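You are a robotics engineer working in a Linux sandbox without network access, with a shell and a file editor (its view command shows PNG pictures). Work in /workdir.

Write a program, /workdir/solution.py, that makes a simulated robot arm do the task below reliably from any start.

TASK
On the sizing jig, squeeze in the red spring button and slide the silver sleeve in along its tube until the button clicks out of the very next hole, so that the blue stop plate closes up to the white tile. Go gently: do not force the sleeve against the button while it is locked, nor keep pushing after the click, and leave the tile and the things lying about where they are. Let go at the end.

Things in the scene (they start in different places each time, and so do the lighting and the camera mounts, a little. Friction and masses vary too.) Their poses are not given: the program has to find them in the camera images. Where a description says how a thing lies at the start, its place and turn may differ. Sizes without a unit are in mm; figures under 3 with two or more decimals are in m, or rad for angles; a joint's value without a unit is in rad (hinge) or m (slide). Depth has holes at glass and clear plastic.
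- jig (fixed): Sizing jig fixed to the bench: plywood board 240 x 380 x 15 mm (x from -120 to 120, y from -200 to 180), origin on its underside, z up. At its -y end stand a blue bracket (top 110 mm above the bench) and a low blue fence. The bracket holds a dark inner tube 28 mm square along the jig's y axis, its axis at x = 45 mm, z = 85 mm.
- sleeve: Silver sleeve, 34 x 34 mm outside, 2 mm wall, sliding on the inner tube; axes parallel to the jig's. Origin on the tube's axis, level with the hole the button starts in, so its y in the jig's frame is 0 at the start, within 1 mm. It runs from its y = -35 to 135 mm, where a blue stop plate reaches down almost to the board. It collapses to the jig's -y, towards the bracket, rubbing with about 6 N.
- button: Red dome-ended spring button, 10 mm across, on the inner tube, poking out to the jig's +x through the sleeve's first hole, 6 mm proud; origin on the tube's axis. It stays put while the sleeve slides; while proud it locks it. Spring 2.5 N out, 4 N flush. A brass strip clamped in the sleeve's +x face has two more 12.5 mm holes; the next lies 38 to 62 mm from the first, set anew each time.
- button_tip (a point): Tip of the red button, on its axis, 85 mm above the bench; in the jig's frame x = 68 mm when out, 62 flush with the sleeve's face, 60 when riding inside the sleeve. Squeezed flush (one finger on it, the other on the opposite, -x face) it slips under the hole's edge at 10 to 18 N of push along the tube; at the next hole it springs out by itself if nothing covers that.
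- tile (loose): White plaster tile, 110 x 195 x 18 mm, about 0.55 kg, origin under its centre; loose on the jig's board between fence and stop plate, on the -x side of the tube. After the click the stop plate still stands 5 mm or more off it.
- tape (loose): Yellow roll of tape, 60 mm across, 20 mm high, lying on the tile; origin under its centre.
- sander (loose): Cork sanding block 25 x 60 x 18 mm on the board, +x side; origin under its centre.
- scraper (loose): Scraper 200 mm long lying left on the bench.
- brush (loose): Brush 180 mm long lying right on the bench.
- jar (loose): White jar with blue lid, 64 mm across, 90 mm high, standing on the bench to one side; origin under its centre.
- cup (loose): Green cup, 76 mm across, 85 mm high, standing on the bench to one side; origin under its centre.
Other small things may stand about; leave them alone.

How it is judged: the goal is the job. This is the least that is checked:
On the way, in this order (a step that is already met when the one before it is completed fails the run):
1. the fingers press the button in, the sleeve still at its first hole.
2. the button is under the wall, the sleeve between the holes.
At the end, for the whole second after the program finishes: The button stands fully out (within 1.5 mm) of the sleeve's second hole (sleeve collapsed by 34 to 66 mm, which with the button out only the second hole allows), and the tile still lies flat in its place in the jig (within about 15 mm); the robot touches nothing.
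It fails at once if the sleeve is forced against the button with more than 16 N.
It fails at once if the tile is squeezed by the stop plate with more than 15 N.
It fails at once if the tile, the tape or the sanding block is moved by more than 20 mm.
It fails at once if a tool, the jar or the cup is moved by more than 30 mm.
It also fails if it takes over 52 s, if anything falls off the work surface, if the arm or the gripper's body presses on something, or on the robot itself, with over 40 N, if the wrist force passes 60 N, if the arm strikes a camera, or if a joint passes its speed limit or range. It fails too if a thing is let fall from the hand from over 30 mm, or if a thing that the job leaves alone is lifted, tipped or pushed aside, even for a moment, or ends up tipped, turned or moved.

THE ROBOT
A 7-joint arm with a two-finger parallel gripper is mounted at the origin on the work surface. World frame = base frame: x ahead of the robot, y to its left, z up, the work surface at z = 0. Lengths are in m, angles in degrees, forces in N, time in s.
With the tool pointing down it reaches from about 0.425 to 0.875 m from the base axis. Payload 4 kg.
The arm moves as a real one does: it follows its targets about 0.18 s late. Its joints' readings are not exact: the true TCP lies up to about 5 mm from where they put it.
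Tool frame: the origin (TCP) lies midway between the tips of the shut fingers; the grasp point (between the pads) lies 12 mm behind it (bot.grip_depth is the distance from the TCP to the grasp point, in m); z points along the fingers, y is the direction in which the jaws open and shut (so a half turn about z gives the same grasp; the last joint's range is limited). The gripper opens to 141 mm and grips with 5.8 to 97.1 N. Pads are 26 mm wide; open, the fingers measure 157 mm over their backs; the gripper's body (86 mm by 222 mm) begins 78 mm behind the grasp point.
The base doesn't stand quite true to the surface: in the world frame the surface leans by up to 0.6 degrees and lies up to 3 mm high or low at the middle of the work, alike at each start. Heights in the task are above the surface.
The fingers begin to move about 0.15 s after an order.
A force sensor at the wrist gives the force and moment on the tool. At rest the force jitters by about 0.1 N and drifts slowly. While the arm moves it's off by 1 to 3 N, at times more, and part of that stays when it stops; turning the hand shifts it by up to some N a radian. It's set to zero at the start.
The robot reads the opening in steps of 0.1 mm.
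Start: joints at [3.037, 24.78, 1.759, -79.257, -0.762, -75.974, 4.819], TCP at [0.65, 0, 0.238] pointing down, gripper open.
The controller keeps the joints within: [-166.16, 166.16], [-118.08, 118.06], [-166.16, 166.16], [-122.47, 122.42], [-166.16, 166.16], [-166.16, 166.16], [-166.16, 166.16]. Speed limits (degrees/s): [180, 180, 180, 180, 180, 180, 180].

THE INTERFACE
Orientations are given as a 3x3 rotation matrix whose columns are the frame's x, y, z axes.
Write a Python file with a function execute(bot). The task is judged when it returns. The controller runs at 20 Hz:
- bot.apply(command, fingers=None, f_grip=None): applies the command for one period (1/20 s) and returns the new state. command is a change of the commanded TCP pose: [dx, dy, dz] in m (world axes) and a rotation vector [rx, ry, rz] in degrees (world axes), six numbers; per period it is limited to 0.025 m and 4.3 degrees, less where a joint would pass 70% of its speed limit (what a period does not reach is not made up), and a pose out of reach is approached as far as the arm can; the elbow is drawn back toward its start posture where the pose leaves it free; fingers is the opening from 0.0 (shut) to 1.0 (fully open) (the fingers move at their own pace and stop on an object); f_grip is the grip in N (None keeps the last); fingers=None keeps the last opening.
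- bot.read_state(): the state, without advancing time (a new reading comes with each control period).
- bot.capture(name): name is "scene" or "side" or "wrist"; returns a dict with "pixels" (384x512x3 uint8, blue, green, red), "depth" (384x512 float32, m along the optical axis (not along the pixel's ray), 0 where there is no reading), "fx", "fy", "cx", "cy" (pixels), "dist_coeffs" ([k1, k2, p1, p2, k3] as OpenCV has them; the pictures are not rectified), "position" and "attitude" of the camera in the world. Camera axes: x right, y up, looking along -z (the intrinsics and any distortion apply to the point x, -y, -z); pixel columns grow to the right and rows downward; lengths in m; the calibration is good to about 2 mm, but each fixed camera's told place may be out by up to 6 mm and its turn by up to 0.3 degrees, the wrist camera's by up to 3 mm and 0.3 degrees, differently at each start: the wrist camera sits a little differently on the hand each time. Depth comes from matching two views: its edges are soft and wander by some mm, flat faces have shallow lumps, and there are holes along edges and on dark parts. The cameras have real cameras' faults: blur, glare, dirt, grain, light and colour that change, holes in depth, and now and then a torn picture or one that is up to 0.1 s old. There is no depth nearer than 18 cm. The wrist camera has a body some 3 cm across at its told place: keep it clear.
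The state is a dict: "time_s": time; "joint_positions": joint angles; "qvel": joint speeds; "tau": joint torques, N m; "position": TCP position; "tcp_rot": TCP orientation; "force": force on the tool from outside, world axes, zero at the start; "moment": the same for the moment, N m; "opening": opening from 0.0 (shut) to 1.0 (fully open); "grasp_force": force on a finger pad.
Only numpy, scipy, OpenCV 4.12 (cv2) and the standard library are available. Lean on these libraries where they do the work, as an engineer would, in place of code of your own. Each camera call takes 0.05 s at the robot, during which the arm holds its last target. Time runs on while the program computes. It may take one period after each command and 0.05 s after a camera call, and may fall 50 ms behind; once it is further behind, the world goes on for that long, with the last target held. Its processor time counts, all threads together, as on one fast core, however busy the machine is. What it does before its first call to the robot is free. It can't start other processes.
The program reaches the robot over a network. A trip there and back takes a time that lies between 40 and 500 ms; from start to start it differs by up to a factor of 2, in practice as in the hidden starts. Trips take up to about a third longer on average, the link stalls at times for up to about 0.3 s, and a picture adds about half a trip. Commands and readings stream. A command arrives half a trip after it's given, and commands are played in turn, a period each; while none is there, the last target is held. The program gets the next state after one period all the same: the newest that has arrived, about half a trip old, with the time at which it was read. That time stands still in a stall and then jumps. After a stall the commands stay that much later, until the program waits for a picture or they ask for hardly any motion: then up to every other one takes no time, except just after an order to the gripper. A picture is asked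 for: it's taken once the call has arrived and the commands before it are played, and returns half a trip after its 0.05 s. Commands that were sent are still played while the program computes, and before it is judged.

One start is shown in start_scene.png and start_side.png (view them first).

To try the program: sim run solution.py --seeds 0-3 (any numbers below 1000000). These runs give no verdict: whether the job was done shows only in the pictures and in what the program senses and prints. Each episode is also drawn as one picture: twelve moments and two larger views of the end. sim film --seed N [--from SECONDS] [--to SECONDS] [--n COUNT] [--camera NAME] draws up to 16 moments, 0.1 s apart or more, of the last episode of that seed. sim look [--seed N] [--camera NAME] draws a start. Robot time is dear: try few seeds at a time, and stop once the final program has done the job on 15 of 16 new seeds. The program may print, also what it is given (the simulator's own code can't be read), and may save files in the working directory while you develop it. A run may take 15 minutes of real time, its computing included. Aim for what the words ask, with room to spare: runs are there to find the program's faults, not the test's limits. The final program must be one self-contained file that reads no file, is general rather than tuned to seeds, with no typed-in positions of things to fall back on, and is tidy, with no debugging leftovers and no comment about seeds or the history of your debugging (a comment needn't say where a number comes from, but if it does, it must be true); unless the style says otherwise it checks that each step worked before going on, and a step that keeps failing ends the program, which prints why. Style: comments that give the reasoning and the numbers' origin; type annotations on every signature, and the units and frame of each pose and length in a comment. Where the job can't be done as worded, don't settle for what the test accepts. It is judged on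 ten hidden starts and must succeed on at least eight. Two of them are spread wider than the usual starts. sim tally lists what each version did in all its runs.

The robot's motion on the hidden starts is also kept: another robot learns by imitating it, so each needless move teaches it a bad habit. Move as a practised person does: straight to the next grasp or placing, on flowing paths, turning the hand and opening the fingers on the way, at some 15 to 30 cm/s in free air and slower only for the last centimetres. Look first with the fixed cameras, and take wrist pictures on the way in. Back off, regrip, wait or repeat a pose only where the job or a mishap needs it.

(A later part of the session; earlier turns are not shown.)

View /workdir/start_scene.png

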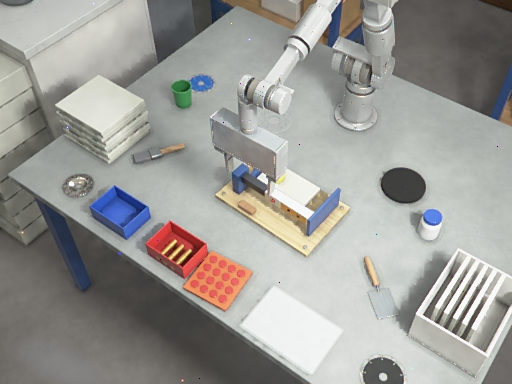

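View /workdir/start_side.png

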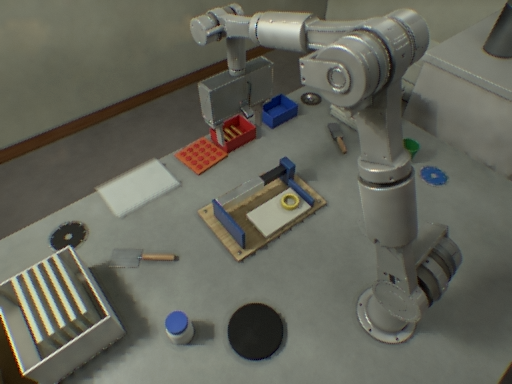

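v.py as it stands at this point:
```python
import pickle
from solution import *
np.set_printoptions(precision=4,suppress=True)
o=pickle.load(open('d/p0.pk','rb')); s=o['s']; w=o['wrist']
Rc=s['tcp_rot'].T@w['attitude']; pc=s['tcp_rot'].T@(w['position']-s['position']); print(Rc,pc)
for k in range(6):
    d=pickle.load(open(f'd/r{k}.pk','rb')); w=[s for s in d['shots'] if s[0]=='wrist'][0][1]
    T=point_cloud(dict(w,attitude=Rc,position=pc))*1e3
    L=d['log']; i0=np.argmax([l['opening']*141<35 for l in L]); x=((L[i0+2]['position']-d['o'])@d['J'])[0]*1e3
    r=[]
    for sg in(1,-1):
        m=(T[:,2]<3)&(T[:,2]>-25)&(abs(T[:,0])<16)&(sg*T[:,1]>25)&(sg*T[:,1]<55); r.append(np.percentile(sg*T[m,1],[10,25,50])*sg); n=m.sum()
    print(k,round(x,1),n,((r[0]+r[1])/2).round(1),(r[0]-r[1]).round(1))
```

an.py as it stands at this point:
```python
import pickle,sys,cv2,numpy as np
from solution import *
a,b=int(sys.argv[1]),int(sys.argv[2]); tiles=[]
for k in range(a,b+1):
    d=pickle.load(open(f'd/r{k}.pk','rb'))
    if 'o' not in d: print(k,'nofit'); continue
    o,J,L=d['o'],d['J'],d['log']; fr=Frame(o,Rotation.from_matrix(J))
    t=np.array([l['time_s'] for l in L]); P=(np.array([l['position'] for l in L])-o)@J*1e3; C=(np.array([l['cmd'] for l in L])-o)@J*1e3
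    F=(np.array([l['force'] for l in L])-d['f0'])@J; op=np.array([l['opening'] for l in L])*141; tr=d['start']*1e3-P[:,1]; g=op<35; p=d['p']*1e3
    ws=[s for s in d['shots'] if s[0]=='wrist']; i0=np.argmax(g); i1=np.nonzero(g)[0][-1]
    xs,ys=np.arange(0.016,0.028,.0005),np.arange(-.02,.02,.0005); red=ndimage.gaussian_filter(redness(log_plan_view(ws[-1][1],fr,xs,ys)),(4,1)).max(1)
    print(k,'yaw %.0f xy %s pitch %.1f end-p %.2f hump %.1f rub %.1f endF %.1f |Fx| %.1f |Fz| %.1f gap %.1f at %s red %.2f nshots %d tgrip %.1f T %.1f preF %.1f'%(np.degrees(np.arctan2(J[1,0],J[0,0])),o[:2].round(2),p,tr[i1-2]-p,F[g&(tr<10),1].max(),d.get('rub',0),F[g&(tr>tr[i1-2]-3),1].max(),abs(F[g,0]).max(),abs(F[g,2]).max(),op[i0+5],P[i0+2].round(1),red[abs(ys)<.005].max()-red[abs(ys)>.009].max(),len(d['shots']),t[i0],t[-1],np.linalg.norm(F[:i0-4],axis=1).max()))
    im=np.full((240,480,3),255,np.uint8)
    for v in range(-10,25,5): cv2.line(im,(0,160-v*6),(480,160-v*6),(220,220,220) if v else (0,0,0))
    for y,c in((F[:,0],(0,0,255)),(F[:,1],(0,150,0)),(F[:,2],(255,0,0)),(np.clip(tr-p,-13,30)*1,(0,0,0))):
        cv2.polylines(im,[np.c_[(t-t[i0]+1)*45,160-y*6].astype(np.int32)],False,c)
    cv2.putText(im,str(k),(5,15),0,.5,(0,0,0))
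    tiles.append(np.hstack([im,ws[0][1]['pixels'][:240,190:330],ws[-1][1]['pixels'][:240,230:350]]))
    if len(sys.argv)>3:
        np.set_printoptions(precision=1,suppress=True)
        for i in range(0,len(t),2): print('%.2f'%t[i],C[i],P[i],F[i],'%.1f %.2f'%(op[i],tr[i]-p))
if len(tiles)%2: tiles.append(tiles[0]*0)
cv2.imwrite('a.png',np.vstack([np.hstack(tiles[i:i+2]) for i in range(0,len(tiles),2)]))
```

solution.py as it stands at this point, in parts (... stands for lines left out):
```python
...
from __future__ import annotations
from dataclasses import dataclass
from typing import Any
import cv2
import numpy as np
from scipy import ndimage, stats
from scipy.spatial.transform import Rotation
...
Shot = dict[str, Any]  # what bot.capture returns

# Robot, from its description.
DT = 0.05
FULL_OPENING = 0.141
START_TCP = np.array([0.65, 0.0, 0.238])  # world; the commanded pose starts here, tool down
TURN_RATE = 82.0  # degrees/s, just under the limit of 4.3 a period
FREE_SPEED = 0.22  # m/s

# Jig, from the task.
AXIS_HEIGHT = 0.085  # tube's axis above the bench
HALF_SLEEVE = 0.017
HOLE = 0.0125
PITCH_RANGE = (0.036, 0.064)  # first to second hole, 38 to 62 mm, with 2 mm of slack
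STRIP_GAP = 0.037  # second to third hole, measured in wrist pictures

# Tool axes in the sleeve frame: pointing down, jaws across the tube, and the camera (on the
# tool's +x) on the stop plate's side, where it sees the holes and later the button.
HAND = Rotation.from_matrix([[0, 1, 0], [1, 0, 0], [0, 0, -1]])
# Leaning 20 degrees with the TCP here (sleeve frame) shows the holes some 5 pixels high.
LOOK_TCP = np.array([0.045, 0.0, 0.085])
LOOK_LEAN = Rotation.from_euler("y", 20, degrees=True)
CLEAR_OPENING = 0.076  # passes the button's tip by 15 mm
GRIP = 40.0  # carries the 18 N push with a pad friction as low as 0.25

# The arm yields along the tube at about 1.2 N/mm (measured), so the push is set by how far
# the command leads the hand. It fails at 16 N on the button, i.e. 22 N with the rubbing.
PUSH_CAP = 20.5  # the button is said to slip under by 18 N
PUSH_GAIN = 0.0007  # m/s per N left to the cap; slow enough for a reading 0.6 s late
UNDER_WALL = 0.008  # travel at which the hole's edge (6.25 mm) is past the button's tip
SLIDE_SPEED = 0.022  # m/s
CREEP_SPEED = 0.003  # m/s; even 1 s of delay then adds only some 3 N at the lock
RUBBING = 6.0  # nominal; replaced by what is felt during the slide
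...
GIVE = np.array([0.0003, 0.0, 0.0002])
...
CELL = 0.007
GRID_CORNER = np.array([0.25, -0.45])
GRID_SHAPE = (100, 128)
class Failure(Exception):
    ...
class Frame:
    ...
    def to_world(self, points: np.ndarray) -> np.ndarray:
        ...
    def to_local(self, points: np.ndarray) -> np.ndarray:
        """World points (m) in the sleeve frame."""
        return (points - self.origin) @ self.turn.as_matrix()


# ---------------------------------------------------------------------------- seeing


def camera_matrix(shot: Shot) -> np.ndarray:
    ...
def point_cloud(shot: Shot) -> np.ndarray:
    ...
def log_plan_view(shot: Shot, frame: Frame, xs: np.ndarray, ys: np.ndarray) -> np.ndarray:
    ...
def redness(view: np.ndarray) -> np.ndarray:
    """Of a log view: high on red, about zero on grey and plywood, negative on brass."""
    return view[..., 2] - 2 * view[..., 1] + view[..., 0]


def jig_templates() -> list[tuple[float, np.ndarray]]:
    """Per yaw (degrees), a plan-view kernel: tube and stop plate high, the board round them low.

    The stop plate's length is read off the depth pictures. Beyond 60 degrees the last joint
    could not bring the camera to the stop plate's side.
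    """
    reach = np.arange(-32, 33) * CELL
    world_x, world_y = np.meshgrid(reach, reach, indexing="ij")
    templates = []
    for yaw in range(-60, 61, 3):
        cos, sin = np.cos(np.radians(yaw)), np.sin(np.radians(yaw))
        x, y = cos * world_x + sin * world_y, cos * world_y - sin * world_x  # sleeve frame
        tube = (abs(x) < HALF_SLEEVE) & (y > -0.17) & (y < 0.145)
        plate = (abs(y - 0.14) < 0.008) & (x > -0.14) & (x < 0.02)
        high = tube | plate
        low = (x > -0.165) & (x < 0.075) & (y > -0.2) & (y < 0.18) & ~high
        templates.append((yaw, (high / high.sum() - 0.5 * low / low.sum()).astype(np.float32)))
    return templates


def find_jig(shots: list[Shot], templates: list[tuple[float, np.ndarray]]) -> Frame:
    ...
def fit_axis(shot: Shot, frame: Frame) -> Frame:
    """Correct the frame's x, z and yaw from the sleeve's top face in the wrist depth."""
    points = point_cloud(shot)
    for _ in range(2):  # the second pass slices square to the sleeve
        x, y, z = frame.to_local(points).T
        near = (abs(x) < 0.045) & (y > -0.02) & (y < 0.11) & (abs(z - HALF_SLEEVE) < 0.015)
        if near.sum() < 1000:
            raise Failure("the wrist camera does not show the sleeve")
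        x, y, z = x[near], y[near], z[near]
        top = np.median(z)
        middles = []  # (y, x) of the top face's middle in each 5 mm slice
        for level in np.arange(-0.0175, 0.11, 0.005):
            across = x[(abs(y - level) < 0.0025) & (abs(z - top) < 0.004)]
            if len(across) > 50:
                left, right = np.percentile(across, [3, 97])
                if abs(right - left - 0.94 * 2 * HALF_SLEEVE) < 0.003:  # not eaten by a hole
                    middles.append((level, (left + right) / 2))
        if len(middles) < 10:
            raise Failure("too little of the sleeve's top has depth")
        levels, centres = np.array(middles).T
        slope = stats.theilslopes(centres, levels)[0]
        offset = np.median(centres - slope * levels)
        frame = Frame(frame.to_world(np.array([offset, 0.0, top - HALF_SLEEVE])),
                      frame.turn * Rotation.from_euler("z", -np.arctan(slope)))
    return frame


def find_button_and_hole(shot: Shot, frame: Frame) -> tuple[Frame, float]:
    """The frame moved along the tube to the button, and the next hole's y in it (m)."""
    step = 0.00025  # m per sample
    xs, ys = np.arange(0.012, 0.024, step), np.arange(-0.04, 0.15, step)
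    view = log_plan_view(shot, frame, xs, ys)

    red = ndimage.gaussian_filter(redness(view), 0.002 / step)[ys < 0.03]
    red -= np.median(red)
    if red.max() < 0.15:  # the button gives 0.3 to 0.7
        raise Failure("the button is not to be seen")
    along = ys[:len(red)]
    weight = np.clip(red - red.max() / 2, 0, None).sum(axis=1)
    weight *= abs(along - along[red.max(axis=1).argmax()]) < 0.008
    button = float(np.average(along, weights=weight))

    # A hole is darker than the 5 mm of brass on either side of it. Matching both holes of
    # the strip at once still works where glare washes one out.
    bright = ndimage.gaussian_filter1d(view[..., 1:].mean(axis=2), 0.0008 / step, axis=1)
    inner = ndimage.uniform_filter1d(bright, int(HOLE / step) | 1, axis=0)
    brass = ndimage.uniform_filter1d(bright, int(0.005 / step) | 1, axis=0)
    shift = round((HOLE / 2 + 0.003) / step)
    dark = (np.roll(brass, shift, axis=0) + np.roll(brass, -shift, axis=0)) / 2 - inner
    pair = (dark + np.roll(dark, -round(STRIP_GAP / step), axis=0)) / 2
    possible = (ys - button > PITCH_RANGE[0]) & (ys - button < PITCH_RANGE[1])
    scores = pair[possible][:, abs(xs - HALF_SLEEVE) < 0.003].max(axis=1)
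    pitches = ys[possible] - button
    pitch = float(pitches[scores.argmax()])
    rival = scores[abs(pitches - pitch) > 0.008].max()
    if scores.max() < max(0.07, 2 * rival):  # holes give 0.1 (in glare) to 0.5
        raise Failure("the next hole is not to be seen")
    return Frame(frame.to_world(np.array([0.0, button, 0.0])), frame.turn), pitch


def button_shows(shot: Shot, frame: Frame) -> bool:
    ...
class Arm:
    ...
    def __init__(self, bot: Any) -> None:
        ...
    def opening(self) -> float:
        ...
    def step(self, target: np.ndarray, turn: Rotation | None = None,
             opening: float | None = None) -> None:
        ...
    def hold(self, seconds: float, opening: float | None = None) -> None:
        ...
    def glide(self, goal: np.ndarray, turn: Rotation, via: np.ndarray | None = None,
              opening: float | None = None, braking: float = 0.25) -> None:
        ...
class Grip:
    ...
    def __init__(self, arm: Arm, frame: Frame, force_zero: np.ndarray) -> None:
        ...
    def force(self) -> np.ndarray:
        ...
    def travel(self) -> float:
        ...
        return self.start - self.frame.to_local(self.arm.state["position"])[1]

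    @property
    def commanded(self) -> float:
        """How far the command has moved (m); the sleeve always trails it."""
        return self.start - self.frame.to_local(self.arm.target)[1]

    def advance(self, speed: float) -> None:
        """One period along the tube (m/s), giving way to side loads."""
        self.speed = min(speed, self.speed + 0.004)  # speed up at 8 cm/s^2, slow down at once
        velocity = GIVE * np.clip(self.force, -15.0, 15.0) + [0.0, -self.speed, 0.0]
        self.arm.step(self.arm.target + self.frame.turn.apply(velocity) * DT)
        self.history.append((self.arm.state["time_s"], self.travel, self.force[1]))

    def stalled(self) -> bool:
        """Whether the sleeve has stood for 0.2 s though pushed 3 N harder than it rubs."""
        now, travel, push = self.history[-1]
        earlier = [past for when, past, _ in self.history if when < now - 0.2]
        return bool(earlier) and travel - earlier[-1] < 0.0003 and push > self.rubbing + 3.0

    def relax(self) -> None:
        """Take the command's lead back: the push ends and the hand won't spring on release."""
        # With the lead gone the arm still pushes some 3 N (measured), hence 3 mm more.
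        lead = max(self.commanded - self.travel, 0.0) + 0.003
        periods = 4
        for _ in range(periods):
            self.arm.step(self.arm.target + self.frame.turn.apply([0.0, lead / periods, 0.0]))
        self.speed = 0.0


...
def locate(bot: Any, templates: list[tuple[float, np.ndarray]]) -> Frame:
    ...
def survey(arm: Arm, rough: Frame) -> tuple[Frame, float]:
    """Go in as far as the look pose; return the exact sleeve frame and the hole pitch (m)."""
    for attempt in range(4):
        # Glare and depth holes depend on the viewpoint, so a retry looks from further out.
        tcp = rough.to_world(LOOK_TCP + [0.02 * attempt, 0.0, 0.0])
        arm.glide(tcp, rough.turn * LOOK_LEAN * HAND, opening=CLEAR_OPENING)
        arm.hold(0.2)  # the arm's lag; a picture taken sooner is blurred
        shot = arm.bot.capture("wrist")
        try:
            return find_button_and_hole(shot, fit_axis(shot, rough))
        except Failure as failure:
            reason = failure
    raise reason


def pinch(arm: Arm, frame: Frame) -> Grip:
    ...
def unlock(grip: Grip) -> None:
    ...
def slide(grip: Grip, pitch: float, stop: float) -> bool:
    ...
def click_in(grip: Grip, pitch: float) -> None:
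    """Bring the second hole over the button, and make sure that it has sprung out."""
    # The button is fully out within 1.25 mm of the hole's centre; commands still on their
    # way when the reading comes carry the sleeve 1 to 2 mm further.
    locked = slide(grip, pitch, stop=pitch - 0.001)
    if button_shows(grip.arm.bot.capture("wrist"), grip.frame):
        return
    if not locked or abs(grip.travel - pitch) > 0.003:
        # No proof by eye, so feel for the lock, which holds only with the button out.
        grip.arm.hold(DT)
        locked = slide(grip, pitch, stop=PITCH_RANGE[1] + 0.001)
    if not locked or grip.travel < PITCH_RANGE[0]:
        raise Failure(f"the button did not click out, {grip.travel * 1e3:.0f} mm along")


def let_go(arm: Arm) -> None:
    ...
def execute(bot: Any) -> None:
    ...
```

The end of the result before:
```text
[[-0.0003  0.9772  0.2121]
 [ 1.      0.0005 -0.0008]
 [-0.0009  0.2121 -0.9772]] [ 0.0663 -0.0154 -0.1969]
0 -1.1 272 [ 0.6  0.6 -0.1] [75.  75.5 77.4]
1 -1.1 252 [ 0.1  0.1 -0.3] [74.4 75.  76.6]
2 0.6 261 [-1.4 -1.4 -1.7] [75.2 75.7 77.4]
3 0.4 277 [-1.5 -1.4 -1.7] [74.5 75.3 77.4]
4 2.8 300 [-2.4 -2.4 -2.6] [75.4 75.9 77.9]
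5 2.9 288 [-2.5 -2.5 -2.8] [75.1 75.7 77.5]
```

```bash
cd /workdir; python3 - <<'E'
s=open('solution.py').read()
s=s.replace('''FREE_SPEED = 0.22  # m/s
''','''
# The wrist camera's told pose in the tool frame (m), worked out from a picture at rest.
CAMERA_ON_TOOL = {
    "position": np.array([0.0663, -0.0154, -0.1969]),
    "attitude": np.array([[0.0, 0.9772, 0.2121], [1.0, 0.0, 0.0], [0.0, 0.2121, -0.9772]]),
}
''')
s=s.replace('''CLEAR_OPENING = 0.076''','''FREE_SPEED = 0.22  # m/s
CLEAR_OPENING = 0.076''')
s=s.replace('''def find_button_and_hole(''','''def camera_side_error(shot: Shot) -> float:
    """How far the wrist camera sees things too far along the tool's y (m); 0 if unknown.

    The fingertips truly lie evenly about the TCP. Left uncorrected, the error (some 3 mm)
    makes the pinch load the sleeve sideways with about 20 N, which is tolerable but rough.
    """
    x, y, z = point_cloud({**shot, **CAMERA_ON_TOOL}).T  # tool frame
    tips = (abs(x) < 0.016) & (z > -0.025) & (z < 0.003) & (abs(abs(y) - CLEAR_OPENING / 2) < 0.015)
    sides = [y[tips & (y > 0)], -y[tips & (y < 0)]]
    if min(map(len, sides)) < 50:
        return 0.0
    plus, minus = (np.percentile(side, 25) for side in sides)  # the pads' inner faces
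    return float(plus - minus) / 2 if abs(plus + minus - CLEAR_OPENING) < 0.003 else 0.0


def find_button_and_hole(''')
s=s.replace('''            return find_button_and_hole(shot, fit_axis(shot, rough))
        except Failure as failure:
            reason = failure
''','''            frame, pitch = find_button_and_hole(shot, fit_axis(shot, rough))
        except Failure as failure:
            reason = failure
        else:  # in the grip, the tool's y is the sleeve frame's x
            return frame.shifted([-camera_side_error(shot), 0.0, 0.0]), pitch
''')
s=s.replace('''        return (points - self.origin) @ self.turn.as_matrix()
''','''        return (points - self.origin) @ self.turn.as_matrix()

    def shifted(self, offset: list[float]) -> Frame:
        """The frame moved by an offset (m) along its own axes."""
        return Frame(self.to_world(np.array(offset)), self.turn)
''')
s=s.replace("Frame(frame.to_world(np.array([0.0, button, 0.0])), frame.turn), pitch","frame.shifted([0.0, button, 0.0]), pitch")
s=s.replace("Frame(frame.to_world(np.array([offset, 0.0, top - HALF_SLEEVE])),","Frame(frame.shifted([offset, 0.0, top - HALF_SLEEVE]).origin,")
s=s.replace('''    tips = (abs(x) < 0.016) & (z > -0.025) & (z < 0.003) & (abs(abs(y) - CLEAR_OPENING / 2) < 0.015)
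''','''    tips = (abs(x) < 0.016) & (z > -0.025) & (z < 0.003)
    tips &= abs(abs(y) - CLEAR_OPENING / 2) < 0.015
''')
open('solution.py','w').write(s)
E
cat solution.py tail.py > test.py; sim run test.py --seeds 100-107 | grep -v -e drawn -e printed; python3 an.py 6 13
```

View /workdir/a.png

```text
seed 100: ran (15.54 s, 0.66 s of it while the program computed)
  peaks (forces smoothed over 0.04 s; joint_speed as a share of its limit): {'wrist_N': 15.36, 'joint_speed': 0.38}
    Done: the button is out of the next hole, 38.3 mm along.
    saved 8
seed 101: ran (14.33 s, 0.7 s of it while the program computed)
  peaks (forces smoothed over 0.04 s; joint_speed as a share of its limit): {'wrist_N': 14.55, 'joint_speed': 0.46}
    Done: the button is out of the next hole, 47.2 mm along.
    saved 7
seed 102: ran (17.82 s, 0.47 s of it while the program computed)
  peaks (forces smoothed over 0.04 s; joint_speed as a share of its limit): {'wrist_N': 17.65, 'joint_speed': 0.43}
    Done: the button is out of the next hole, 40.1 mm along.
    saved 9
seed 103: ran (12.94 s, 0.49 s of it while the program computed)
  peaks (forces smoothed over 0.04 s; joint_speed as a share of its limit): {'wrist_N': 12.89, 'joint_speed': 0.43}
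    Done: the button is out of the next hole, 53.9 mm along.
    saved 6
seed 104: ran (13.62 s, 0.42 s of it while the program computed)
  peaks (forces smoothed over 0.04 s; joint_speed as a share of its limit): {'wrist_N': 12.4, 'joint_speed': 0.51}
    Done: the button is out of the next hole, 56.1 mm along.
    saved 10
seed 105: ran (14.9 s, 0.33 s of it while the program computed)
  peaks (forces smoothed over 0.04 s; joint_speed as a share of its limit): {'wrist_N': 13.84, 'joint_speed': 0.42}
    Done: the button is out of the next hole, 53.6 mm along.
    saved 11
seed 106: ran (14.67 s, 0.45 s of it while the program computed)
  peaks (forces smoothed over 0.04 s; joint_speed as a share of its limit): {'wrist_N': 12.2, 'joint_speed': 0.43}
    Done: the button is out of the next hole, 61.6 mm along.
    saved 12
seed 107: ran (13.87 s, 0.42 s of it while the program computed)
  peaks (forces smoothed over 0.04 s; joint_speed as a share of its limit): {'wrist_N': 18.45, 'joint_speed': 0.44}
    Done: the button is out of the next hole, 46.9 mm along.
    saved 13
8 run
6 yaw 16 xy [ 0.62 -0.08] pitch 53.9 end-p 0.91 hump 12.9 rub 7.5 endF 6.4 |Fx| 3.3 |Fz| 9.3 gap 33.9 at [ -0.4   5.4 -11. ] red 0.41 nshots 4 tgrip 5.0 T 11.5 preF 1.9
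7 yaw 4 xy [ 0.63 -0.11] pitch 47.2 end-p 1.19 hump 13.4 rub 8.0 endF 6.7 |Fx| 6.9 |Fz| 9.2 gap 34.1 at [ -1.1   2.5 -11. ] red 0.46 nshots 4 tgrip 5.7 T 12.8 preF 2.4
8 yaw -21 xy [0.53 0.12] pitch 38.3 end-p 0.46 hump 13.7 rub 7.6 endF 6.5 |Fx| 8.7 |Fz| 9.1 gap 34.1 at [ -1.8   1.5 -10.8] red 0.14 nshots 6 tgrip 7.5 T 14.0 preF 2.4
9 yaw -9 xy [ 0.6  -0.03] pitch 40.1 end-p 0.63 hump 12.7 rub 7.2 endF 12.0 |Fx| 10.5 |Fz| 13.9 gap 34.1 at [  0.3   2.  -10.7] red 0.06 nshots 4 tgrip 5.4 T 16.1 preF 2.7
10 yaw -17 xy [ 0.54 -0.08] pitch 56.1 end-p 0.32 hump 12.9 rub 7.5 endF 6.4 |Fx| 3.5 |Fz| 5.8 gap 34.1 at [ -1.    1.7 -10.8] red 0.45 nshots 4 tgrip 5.0 T 12.0 preF 2.5
11 yaw 0 xy [0.65 0.04] pitch 53.6 end-p 1.43 hump 12.7 rub 7.4 endF 6.5 |Fx| 6.7 |Fz| 11.7 gap 33.9 at [ -0.8   2.2 -11.1] red 0.34 nshots 4 tgrip 5.2 T 13.3 preF 2.2
12 yaw -2 xy [0.59 0.03] pitch 61.6 end-p 1.21 hump 12.5 rub 7.5 endF 6.2 |Fx| 4.4 |Fz| 9.9 gap 34.1 at [-0.1  2.2 -9.9] red 0.48 nshots 4 tgrip 5.3 T 13.2 preF 2.9
13 yaw 11 xy [ 0.6  -0.06] pitch 46.9 end-p 1.08 hump 12.7 rub 7.3 endF 6.6 |Fx| 10.5 |Fz| 14.7 gap 34.1 at [  0.4   2.5 -10.8] red 0.32 nshots 4 tgrip 5.8 T 12.2 preF 2.3
```

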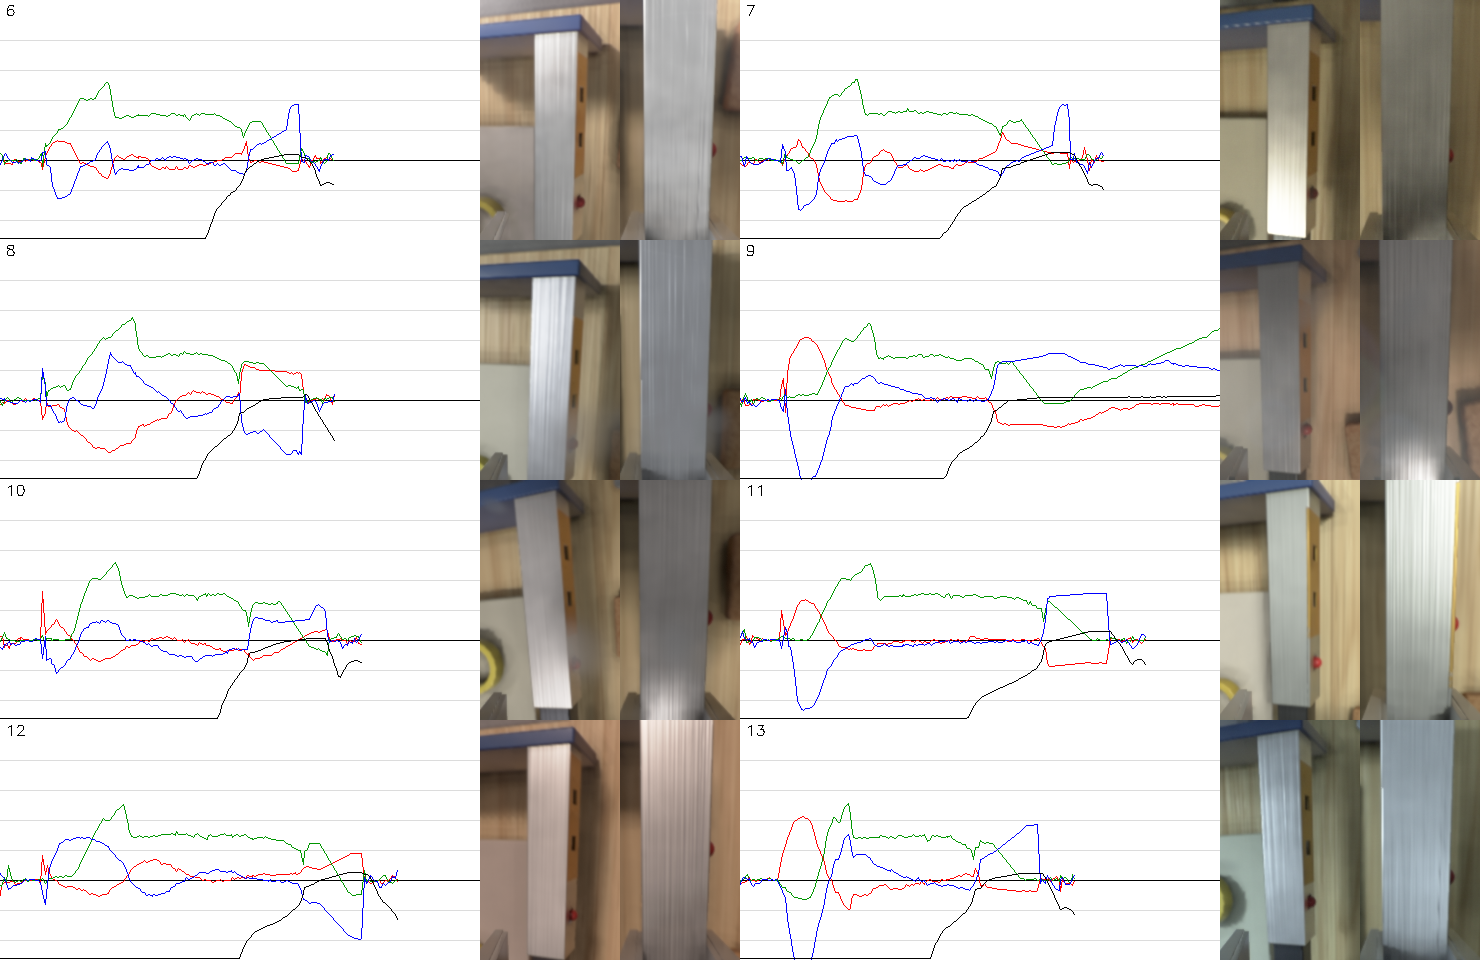

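```bash
cd /workdir; cat > v.py <<'E'
import pickle
from solution import *
ims=[]
for k in range(14):
    d=pickle.load(open(f'd/r{k}.pk','rb')); h=np.array(d['h']); p=d['p']; fr=Frame(d['o'],Rotation.from_matrix(d['J']))
    n=np.argmax(h[:,1]>p-.001) or len(h); h=h[:n+1]
    m=h[:,1]>p-.008; i=np.argmin(np.where(m,h[:,2],99)); mid=h[(h[:,1]>.012)&~m,2]
    out=[]
    for s in [s[1] for s in d['shots'] if s[0]=='wrist'][:-1]:
        try:
            f=fit_axis(s,fr); xs,ys=np.arange(.012,.024,.00025),np.arange(-.05,.03,.00025); v=log_plan_view(s,f,xs,ys)
            r=ndimage.gaussian_filter(redness(v),8); r-=np.median(r); out.append((round(float(r.max()),2),round(float(r[abs(ys)>.01].max()),2))); out.append(round(find_button_and_hole(s,f)[1]*1e3,1))
        except Failure as e: out.append(str(e))
    print(k,'dip %.1f at %.1f; mid noise %.1f'%(d['rub']-h[i,2],(h[i,1]-p)*1e3,d['rub']-mid.min()),(d['rub']-h[i-3:i+3,2]).round(1),out)
    if k in(8,9): ims+=[cv2.resize(s[1]['pixels'][:250,220:350],None,fx=2.5,fy=2.5,interpolation=2) for s in d['shots'] if s[0]=='wrist']
cv2.imwrite('a.png',np.hstack(ims))
E
python3 v.py
```

View /workdir/a.png

```text
0 dip 5.1 at -1.8; mid noise 0.7 [2.5 2.9 3.6 5.1 3.3 2.1] [(0.32, 0.04), 43.0]
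1 dip 5.3 at -2.8; mid noise 0.5 [2.6 3.  4.2 5.3 4.6 3.8] [(0.48, 0.05), 50.5]
2 dip 3.0 at -3.0; mid noise 0.7 [1.4 1.8 2.2 3.  2.9 0.9] [(0.32, 0.05), 41.3]
3 dip 5.4 at -1.8; mid noise 0.6 [1.9 2.4 3.1 5.4 3.1 1.5] [(0.69, 0.04), 54.0]
4 dip 1.4 at -4.4; mid noise 0.4 [0.5 0.7 0.8 1.4 1.2 1.1] [(0.66, 0.03), 45.2]
5 dip 3.7 at -6.5; mid noise 5.3 [1.1 1.8 5.3 3.7 2.  0.9] [(0.69, 0.05), 45.2]
6 dip 3.8 at -3.0; mid noise 1.0 [2.1 2.1 2.4 3.8 2.5 1.9] [(0.69, 0.06), 54.0]
7 dip 3.9 at -2.9; mid noise 0.5 [2.4 2.6 2.9 3.9 3.9 2.4] [(0.3, 0.03), 47.3]
8 dip 4.7 at -3.2; mid noise 0.3 [2.  2.4 3.1 4.7 3.4 1.8] [(0.1, 0.05), 'the button is not to be seen', (0.16, 0.06), 'the button is not to be seen', (0.41, 0.08), 38.2]
9 dip 3.5 at -3.4; mid noise 0.7 [1.4 2.1 2.1 3.5 1.9 1.9] [(0.32, 0.02), 40.0]
10 dip 5.3 at -2.6; mid noise 0.9 [2.5 2.6 3.6 5.3 3.2 1.7] [(0.15, 0.07), 'the button is not to be seen']
11 dip 4.2 at -2.1; mid noise 0.5 [2.2 2.2 2.1 4.2 2.5] [(0.81, 0.04), 53.5]
12 dip 4.9 at -2.3; mid noise 0.7 [2.4 2.6 2.5 4.9 2.6 2.4] [(0.73, 0.05), 61.7]
13 dip 3.8 at -2.8; mid noise 0.8 [2.  2.  2.3 3.8 1.9 1.9] [(0.73, 0.06), 47.0]
```

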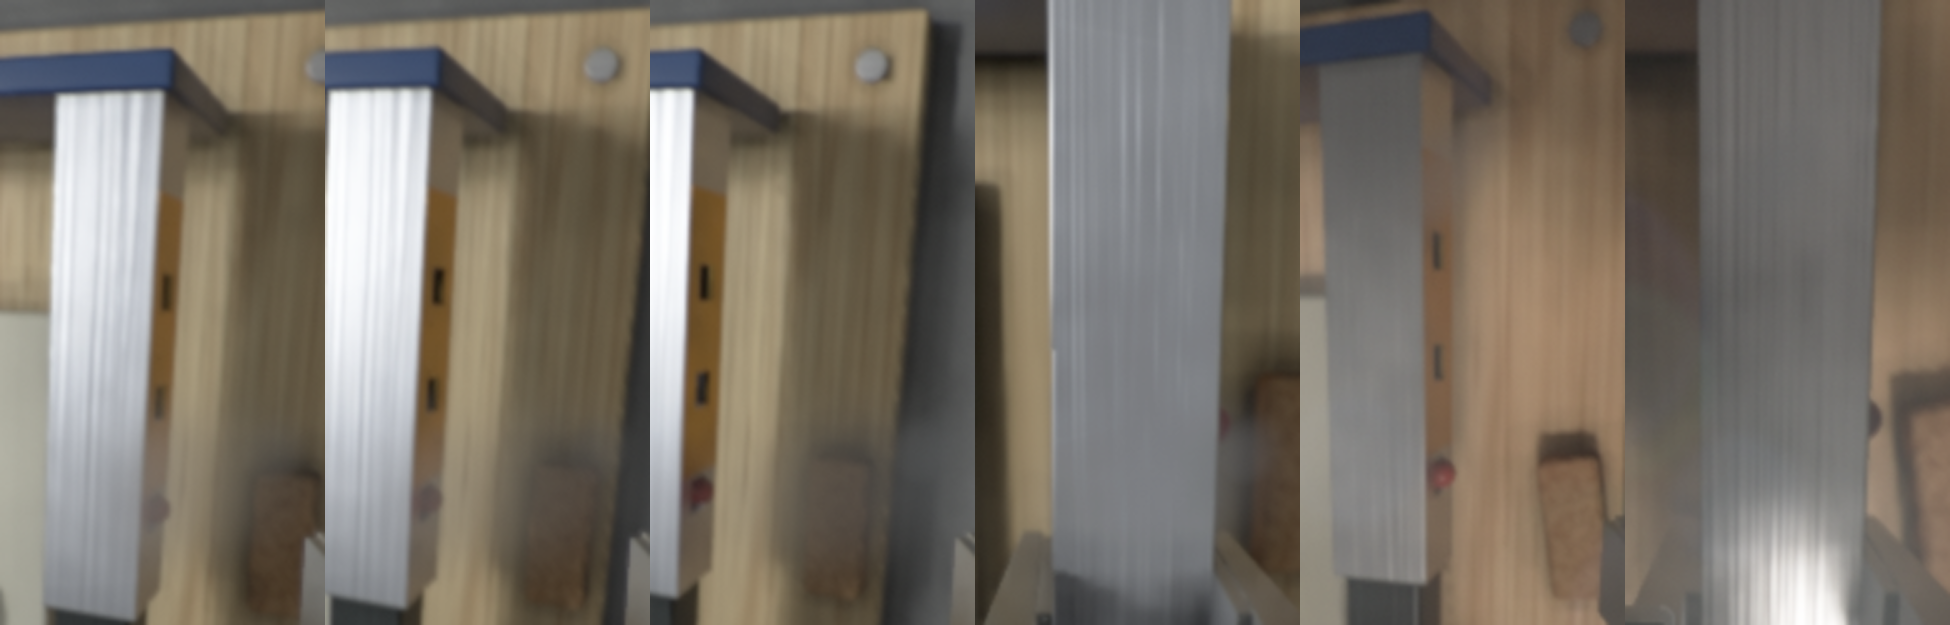

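```bash
cd /workdir; python3 - <<'E'
s=open('solution.py').read()
def rep(a,b):
    global s
    assert a in s,a
    s=s.replace(a,b)
rep('''    if red.max() < 0.15:  # the button gives 0.3 to 0.7
        raise Failure("the button is not to be seen")
    along = ys[:len(red)]
    weight = np.clip(red - red.max() / 2, 0, None).sum(axis=1)
    weight *= abs(along - along[red.max(axis=1).argmax()]) < 0.008
    button = float(np.average(along, weights=weight))
''','''    along = ys[:len(red)]
    on_button = abs(along - along[red.max(axis=1).argmax()]) < 0.009
    # The button gives 0.3 to 0.8, but only 0.1 behind a smudge on the lens.
    if red.max() < max(0.08, 1.7 * red[~on_button].max()):
        raise Failure("the button is not to be seen")
    weight = np.clip(red - red.max() / 2, 0, None).sum(axis=1) * on_button
    button = float(np.average(along, weights=weight))
''')
rep('''# Glare and depth holes depend''','''# Glare, smudges and depth holes depend''')
rep('''viewpoint, so a retry looks from further out.''','''viewpoint: a retry looks from further out.''')
rep('''        self.arm.step(self.arm.target + self.frame.turn.apply(velocity) * DT)
        self.history.append((self.arm.state["time_s"], self.travel, self.force[1]))
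''','''        self.shift(velocity * DT)
''')
rep('''    def advance(self''','''    def shift(self, offset: np.ndarray) -> None:
        """Move the command by an offset (m, sleeve frame) and note what the hand feels."""
        self.arm.step(self.arm.target + self.frame.turn.apply(offset))
        self.history.append((self.arm.state["time_s"], self.travel, self.force[1]))

    def advance(self''')
rep('''self.arm.step(self.arm.target + self.frame.turn.apply([0.0, lead / periods, 0.0]))''','''self.shift(np.array([0.0, lead / periods, 0.0]))''')
rep('''    def relax(self''','''    def clicked(self) -> bool:
        """Whether the click was felt in the last 7 mm.

        Springing out, the dome draws the hole over itself: the push dips by 3 to 5 N
        (measured, against 1 N of noise) and comes back once the button is fully out.
        """
        _, travels, pushes = np.array(self.history).T
        pushes = pushes[travels > self.travel - 0.007]
        later_peak = np.maximum.accumulate(pushes[::-1])[::-1]
        return bool(np.any((pushes < self.rubbing - 2.5) & (later_peak > pushes + 1.2)))

    def relax(self''')
rep('''    if button_shows(grip.arm.bot.capture("wrist"), grip.frame):
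        return
    if not locked or abs(grip.travel - pitch) > 0.003:
        # No proof by eye, so feel for the lock, which holds only with the button out.
        grip.arm.hold(DT)
        locked = slide(grip, pitch, stop=PITCH_RANGE[1] + 0.001)
''','''    if grip.travel > pitch - 0.003 and (locked or grip.clicked()):
        return
    if button_shows(grip.arm.bot.capture("wrist"), grip.frame):
        return
    # Neither felt nor seen, so creep on to the lock, which holds only with the button out.
    grip.arm.hold(DT)
    locked = slide(grip, pitch, stop=PITCH_RANGE[1] + 0.001)
''')
open('solution.py','w').write(s)
E
python3 v.py | cut -d']' -f2-; cat > v2.py <<'E'
import pickle
from solution import *
class G(Grip):
    def __init__(s): pass
    @property
    def travel(s): return s.history[-1][1]
for k in range(14):
    d=pickle.load(open(f'd/r{k}.pk','rb')); h=np.array(d['h']); p=d['p']+{4:.008,5:-.005}.get(k,0); g=G(); g.rubbing=d['rub']; first=None
    for n in range(len(h)):
        g.history=h[:n+1]
        if h[n,1]>.03 and g.clicked(): first=(h[n,1]-p)*1e3; break
    print(k,first)
E
python3 v2.py
```

```text
 [(0.32, 0.04), 43.0]
 [(0.48, 0.05), 50.5]
 [(0.32, 0.05), 41.3]
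 [(0.69, 0.04), 54.0]
 [(0.66, 0.03), 45.2]
 [(0.69, 0.05), 45.2]
 [(0.69, 0.06), 54.0]
 [(0.3, 0.03), 47.3]
 [(0.1, 0.05), 37.9, (0.16, 0.06), 38.5, (0.41, 0.08), 38.2]
 [(0.32, 0.02), 40.0]
 [(0.15, 0.07), 56.2]
 [(0.81, 0.04), 53.5]
 [(0.73, 0.05), 61.7]
 [(0.73, 0.06), 47.0]
0 -1.0988137148892698
1 -1.8287064967896296
2 -1.1812881418485701
3 -1.2005028283629051
4 -7.575673131236027
5 -1.4933822073919663
6 -1.572879086513712
7 -1.4379588713453948
8 -2.261527332906764
9 -1.975174792321309
10 -2.0983434751339622
11 -0.7054846739913412
12 -1.2849474250348005
13 -1.5474465821434455
```

```bash
cd /workdir; cat solution.py tail.py > test.py; sim run test.py --seeds 200-207 | grep -v -e drawn -e printed; sed -i "s/ws\[-1\]\[1\],fr/ws[-1][1],fr/" an.py; python3 an.py 14 21
```

View /workdir/a.png

```text
seed 200: ran (12.72 s, 0.47 s of it while the program computed)
  peaks (forces smoothed over 0.04 s; joint_speed as a share of its limit): {'wrist_N': 14.58, 'joint_speed': 0.4}
    Done: the button is out of the next hole, 57.0 mm along.
    saved 14
seed 201: ran (13.71 s, 0.36 s of it while the program computed)
  peaks (forces smoothed over 0.04 s; joint_speed as a share of its limit): {'wrist_N': 15.14, 'joint_speed': 0.43}
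    Done: the button is out of the next hole, 51.0 mm along.
    saved 15
seed 202: ran (13.99 s, 0.18 s of it while the program computed)
  peaks (forces smoothed over 0.04 s; joint_speed as a share of its limit): {'wrist_N': 14.73, 'joint_speed': 0.4}
    Done: the button is out of the next hole, 61.9 mm along.
    saved 17
seed 203: ran (14.04 s, 0.53 s of it while the program computed)
  peaks (forces smoothed over 0.04 s; joint_speed as a share of its limit): {'wrist_N': 19.21, 'joint_speed': 0.42}
    Done: the button is out of the next hole, 55.2 mm along.
    saved 16
seed 204: ran (13.62 s, 0.45 s of it while the program computed)
  peaks (forces smoothed over 0.04 s; joint_speed as a share of its limit): {'wrist_N': 14.56, 'joint_speed': 0.36}
    Done: the button is out of the next hole, 62.0 mm along.
    saved 18
seed 205: ran (13.77 s, 0.69 s of it while the program computed)
  peaks (forces smoothed over 0.04 s; joint_speed as a share of its limit): {'wrist_N': 12.94, 'joint_speed': 0.48}
    Done: the button is out of the next hole, 55.0 mm along.
    saved 19
seed 206: ran (13.62 s, 0.73 s of it while the program computed)
  peaks (forces smoothed over 0.04 s; joint_speed as a share of its limit): {'wrist_N': 14.89, 'joint_speed': 0.4}
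    Done: the button is out of the next hole, 49.1 mm along.
    saved 20
seed 207: ran (13.6 s, 0.46 s of it while the program computed)
  peaks (forces smoothed over 0.04 s; joint_speed as a share of its limit): {'wrist_N': 15.15, 'joint_speed': 0.43}
    Done: the button is out of the next hole, 60.5 mm along.
    saved 21
8 run
14 yaw -15 xy [0.56 0.11] pitch 57.0 end-p 0.19 hump 12.8 rub 7.4 endF 6.0 |Fx| 7.9 |Fz| 12.5 gap 33.9 at [ -0.9   1.8 -10.8] red 0.22 nshots 3 tgrip 4.8 T 11.2 preF 2.5
15 yaw 4 xy [ 0.66 -0.06] pitch 51.0 end-p 1.01 hump 12.6 rub 7.4 endF 7.6 |Fx| 7.4 |Fz| 13.1 gap 34.1 at [ -0.4   3.3 -11.1] red 0.34 nshots 3 tgrip 5.3 T 12.1 preF 2.3
16 yaw -13 xy [0.63 0.01] pitch 55.2 end-p 0.69 hump 12.8 rub 7.3 endF 6.2 |Fx| 11.2 |Fz| 15.2 gap 34.1 at [  0.3   2.1 -10.9] red 0.29 nshots 3 tgrip 4.9 T 12.5 preF 2.6
17 yaw 8 xy [0.59 0.04] pitch 61.9 end-p 1.69 hump 12.1 rub 7.4 endF 6.3 |Fx| 7.9 |Fz| 12.1 gap 34.1 at [ -0.4   2.4 -10.9] red 0.51 nshots 3 tgrip 5.5 T 12.4 preF 1.7
18 yaw -12 xy [0.62 0.16] pitch 62.0 end-p 0.95 hump 12.7 rub 7.2 endF 6.2 |Fx| 6.6 |Fz| 12.0 gap 33.9 at [ -0.8   1.8 -10.9] red 0.71 nshots 3 tgrip 5.0 T 12.1 preF 2.9
19 yaw -14 xy [ 0.56 -0.08] pitch 55.0 end-p 0.92 hump 13.4 rub 7.6 endF 6.4 |Fx| 7.5 |Fz| 6.4 gap 33.9 at [ -1.9   1.8 -10.8] red 0.63 nshots 3 tgrip 5.5 T 12.2 preF 1.9
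20 yaw -8 xy [0.65 0.05] pitch 49.1 end-p 1.10 hump 12.2 rub 6.9 endF 6.0 |Fx| 7.9 |Fz| 12.2 gap 34.1 at [ -0.4   1.7 -10.9] red 0.57 nshots 3 tgrip 5.2 T 12.1 preF 2.3
21 yaw 3 xy [0.53 0.  ] pitch 60.5 end-p 1.24 hump 13.1 rub 7.5 endF 6.2 |Fx| 8.1 |Fz| 12.2 gap 34.1 at [ -0.1   2.4 -10.8] red 0.68 nshots 3 tgrip 5.4 T 11.9 preF 2.1
```

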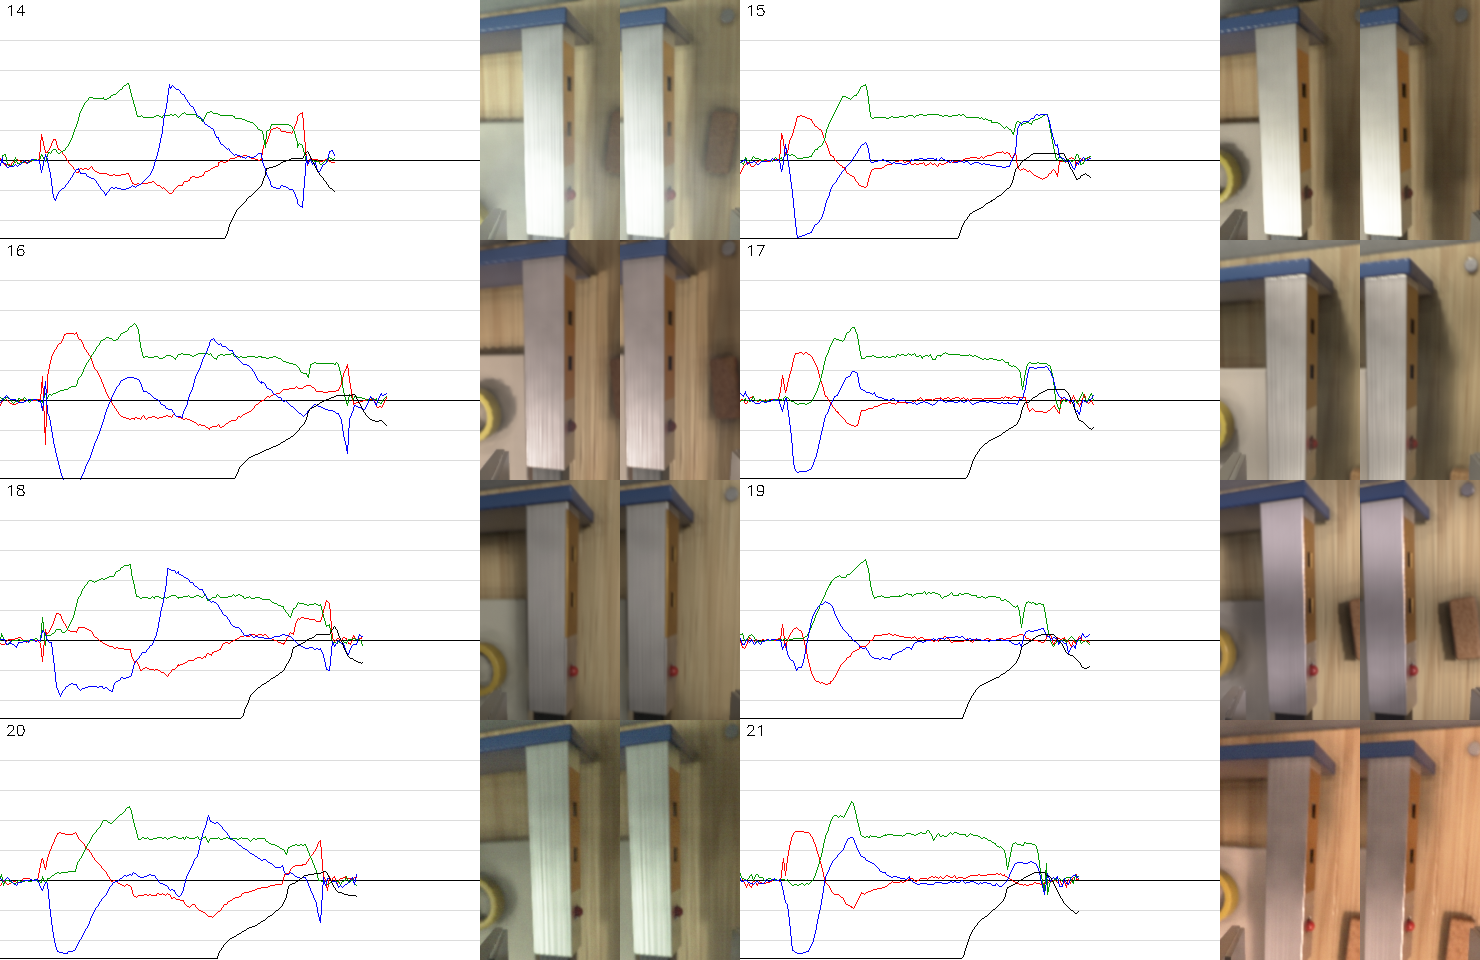

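```bash
cd /workdir; python3 - <<'E'
s=open('solution.py').read()
a='''    The stop plate's length is read off the depth pictures. Beyond 60 degrees the last joint
    could not bring the camera to the stop plate's side.
'''
assert a in s
s=s.replace(a,'''    The stop plate's length is read off the depth pictures. The button faces away from the
    robot; 60 degrees either way are searched, near which the last joint's range runs out
    on one side.
''')
open('solution.py','w').write(s)
E
sim run solution.py --seeds 208-215 | grep -v -e drawn -e printed; python3 - <<'E'
import cv2,glob,numpy as np
t=[]
for s in range(200,216):
    im=cv2.imread(glob.glob(f'/workdir/pics/film_*_{s}.png')[0])[675:1000,60:480].copy(); cv2.putText(im,str(s),(5,315),0,.6,(0,255,0),2); t.append(im)
cv2.imwrite('/workdir/a.png',np.vstack([np.hstack(t[i:i+4]) for i in range(0,16,4)]))
E
sim tally | tail -8
```

View /workdir/a.png

```text
seed 208: ran (13.6 s, 0.38 s of it while the program computed)
  peaks (forces smoothed over 0.04 s; joint_speed as a share of its limit): {'wrist_N': 14.14, 'joint_speed': 0.42}
    Done: the button is out of the next hole, 54.3 mm along.
seed 209: ran (13.13 s, 0.42 s of it while the program computed)
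  peaks (forces smoothed over 0.04 s; joint_speed as a share of its limit): {'wrist_N': 13.95, 'joint_speed': 0.42}
    Done: the button is out of the next hole, 44.7 mm along.
seed 210: ran (13.39 s, 0.42 s of it while the program computed)
  peaks (forces smoothed over 0.04 s; joint_speed as a share of its limit): {'wrist_N': 18.35, 'joint_speed': 0.41}
    Done: the button is out of the next hole, 40.3 mm along.
seed 211: ran (13.84 s, 0.39 s of it while the program computed)
  peaks (forces smoothed over 0.04 s; joint_speed as a share of its limit): {'wrist_N': 14.37, 'joint_speed': 0.42}
    Done: the button is out of the next hole, 56.4 mm along.
seed 212: ran (13.9 s, 0.44 s of it while the program computed)
  peaks (forces smoothed over 0.04 s; joint_speed as a share of its limit): {'wrist_N': 15.18, 'joint_speed': 0.48}
    Done: the button is out of the next hole, 43.1 mm along.
seed 213: ran (12.91 s, 0.69 s of it while the program computed)
  peaks (forces smoothed over 0.04 s; joint_speed as a share of its limit): {'wrist_N': 12.86, 'joint_speed': 0.39}
    Done: the button is out of the next hole, 51.7 mm along.
seed 214: ran (13.17 s, 0.4 s of it while the program computed)
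  peaks (forces smoothed over 0.04 s; joint_speed as a share of its limit): {'wrist_N': 14.46, 'joint_speed': 0.42}
    Done: the button is out of the next hole, 61.9 mm along.
seed 215: ran (11.86 s, 0.42 s of it while the program computed)
  peaks (forces smoothed over 0.04 s; joint_speed as a share of its limit): {'wrist_N': 17.61, 'joint_speed': 0.41}
    Done: the button is out of the next hole, 41.6 mm along.
8 run
version 3, probe.py: 1 runs, on seeds 5; peak wrist force 1 N, highest fall 0 mm, largest shift of a thing to be left alone 0 mm
version 4, probe.py: 1 runs, on seeds 5; peak wrist force 26 N, highest fall 0 mm, largest shift of a thing to be left alone 0 mm
version 5, test.py: 4 runs, on seeds 6-9; peak wrist force 22 N, highest fall 0 mm, largest shift of a thing to be left alone 0 mm
version 6, test.py: 1 runs, on seeds 10; peak wrist force 25 N, highest fall 0 mm, largest shift of a thing to be left alone 0 mm
version 7, test.py: 1 runs, on seeds 10; peak wrist force 26 N, highest fall 0 mm, largest shift of a thing to be left alone 0 mm
version 8, test.py: 8 runs, on seeds 100-107; peak wrist force 18 N, highest fall 0 mm, largest shift of a thing to be left alone 0 mm
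version 9, test.py: 8 runs, on seeds 200-207; peak wrist force 19 N, highest fall 0 mm, largest shift of a thing to be left alone 0 mm
version 10, solution.py as it stands: 8 runs, on seeds 208-215; peak wrist force 18 N, highest fall 0 mm, largest shift of a thing to be left alone 0 mm
```

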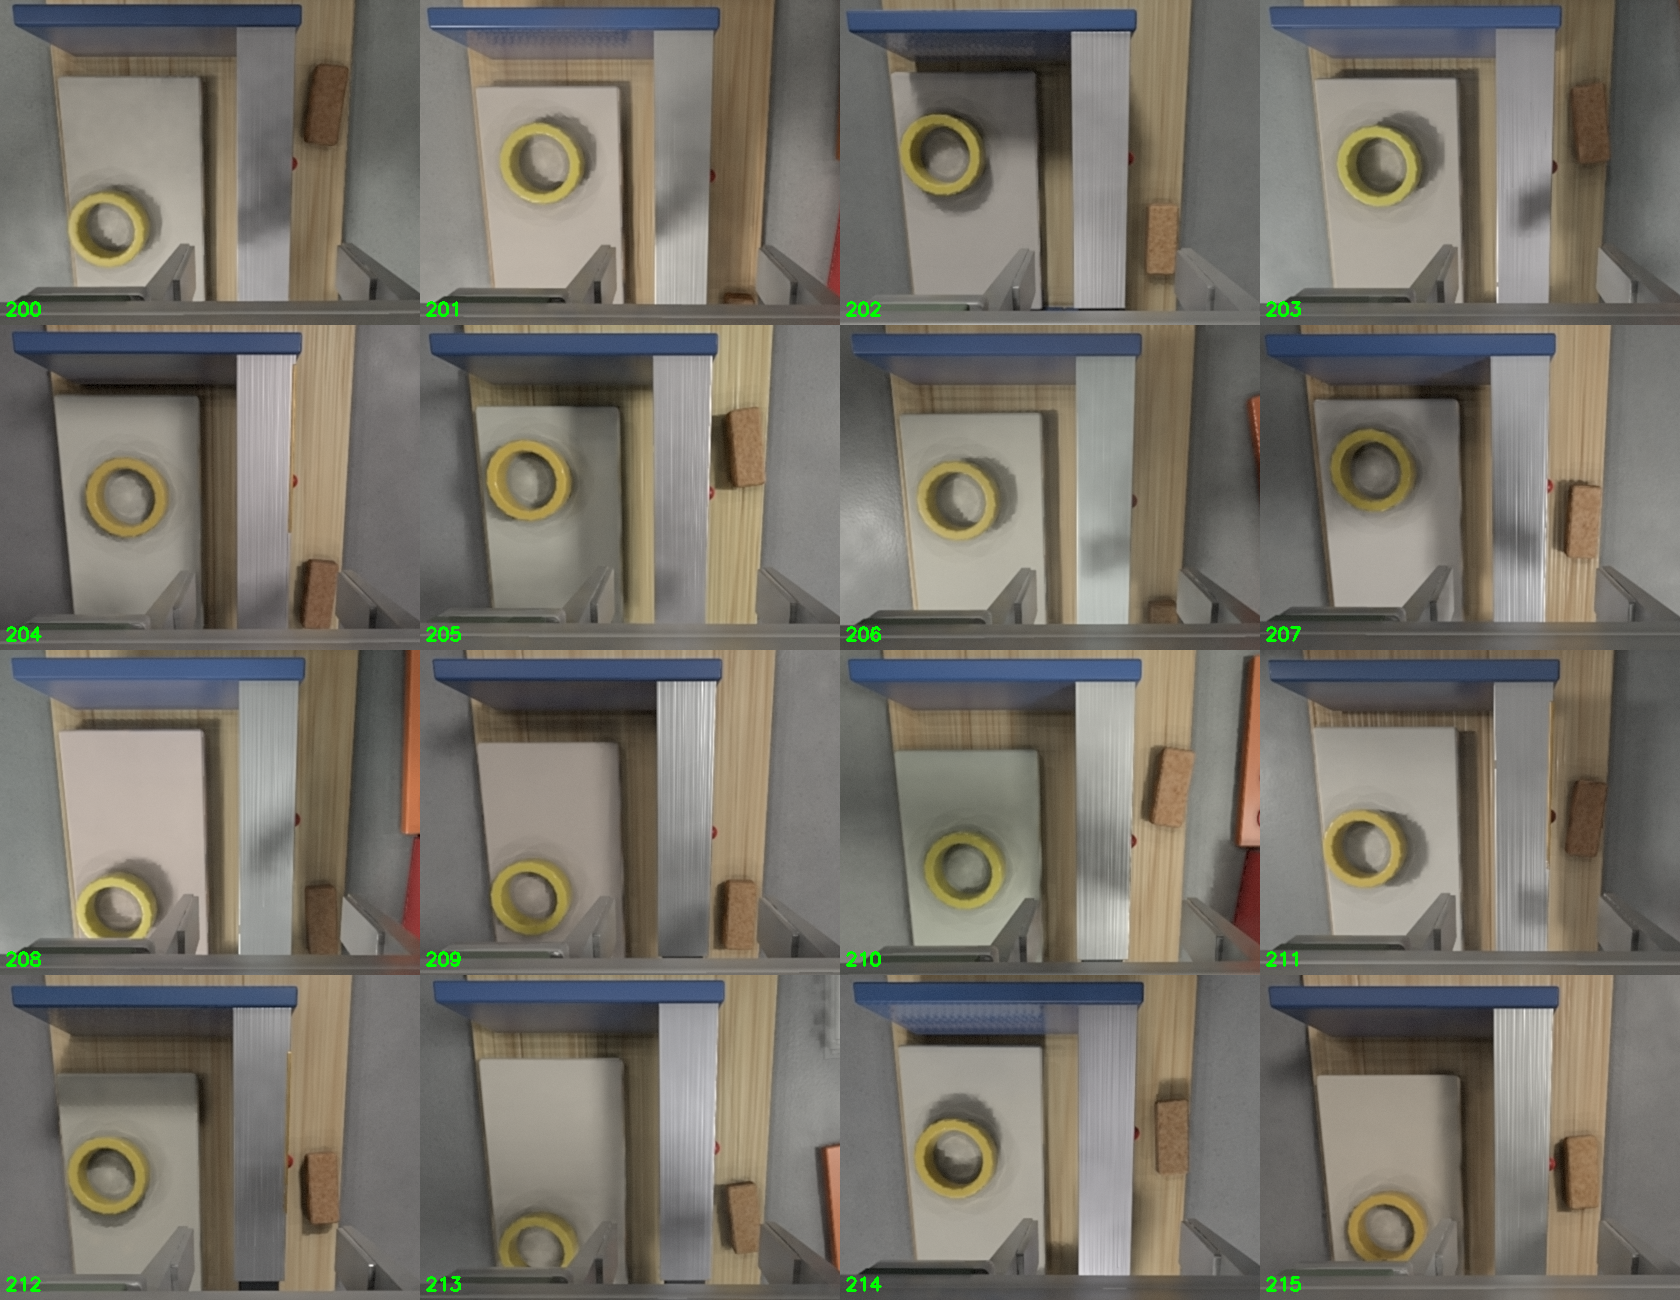

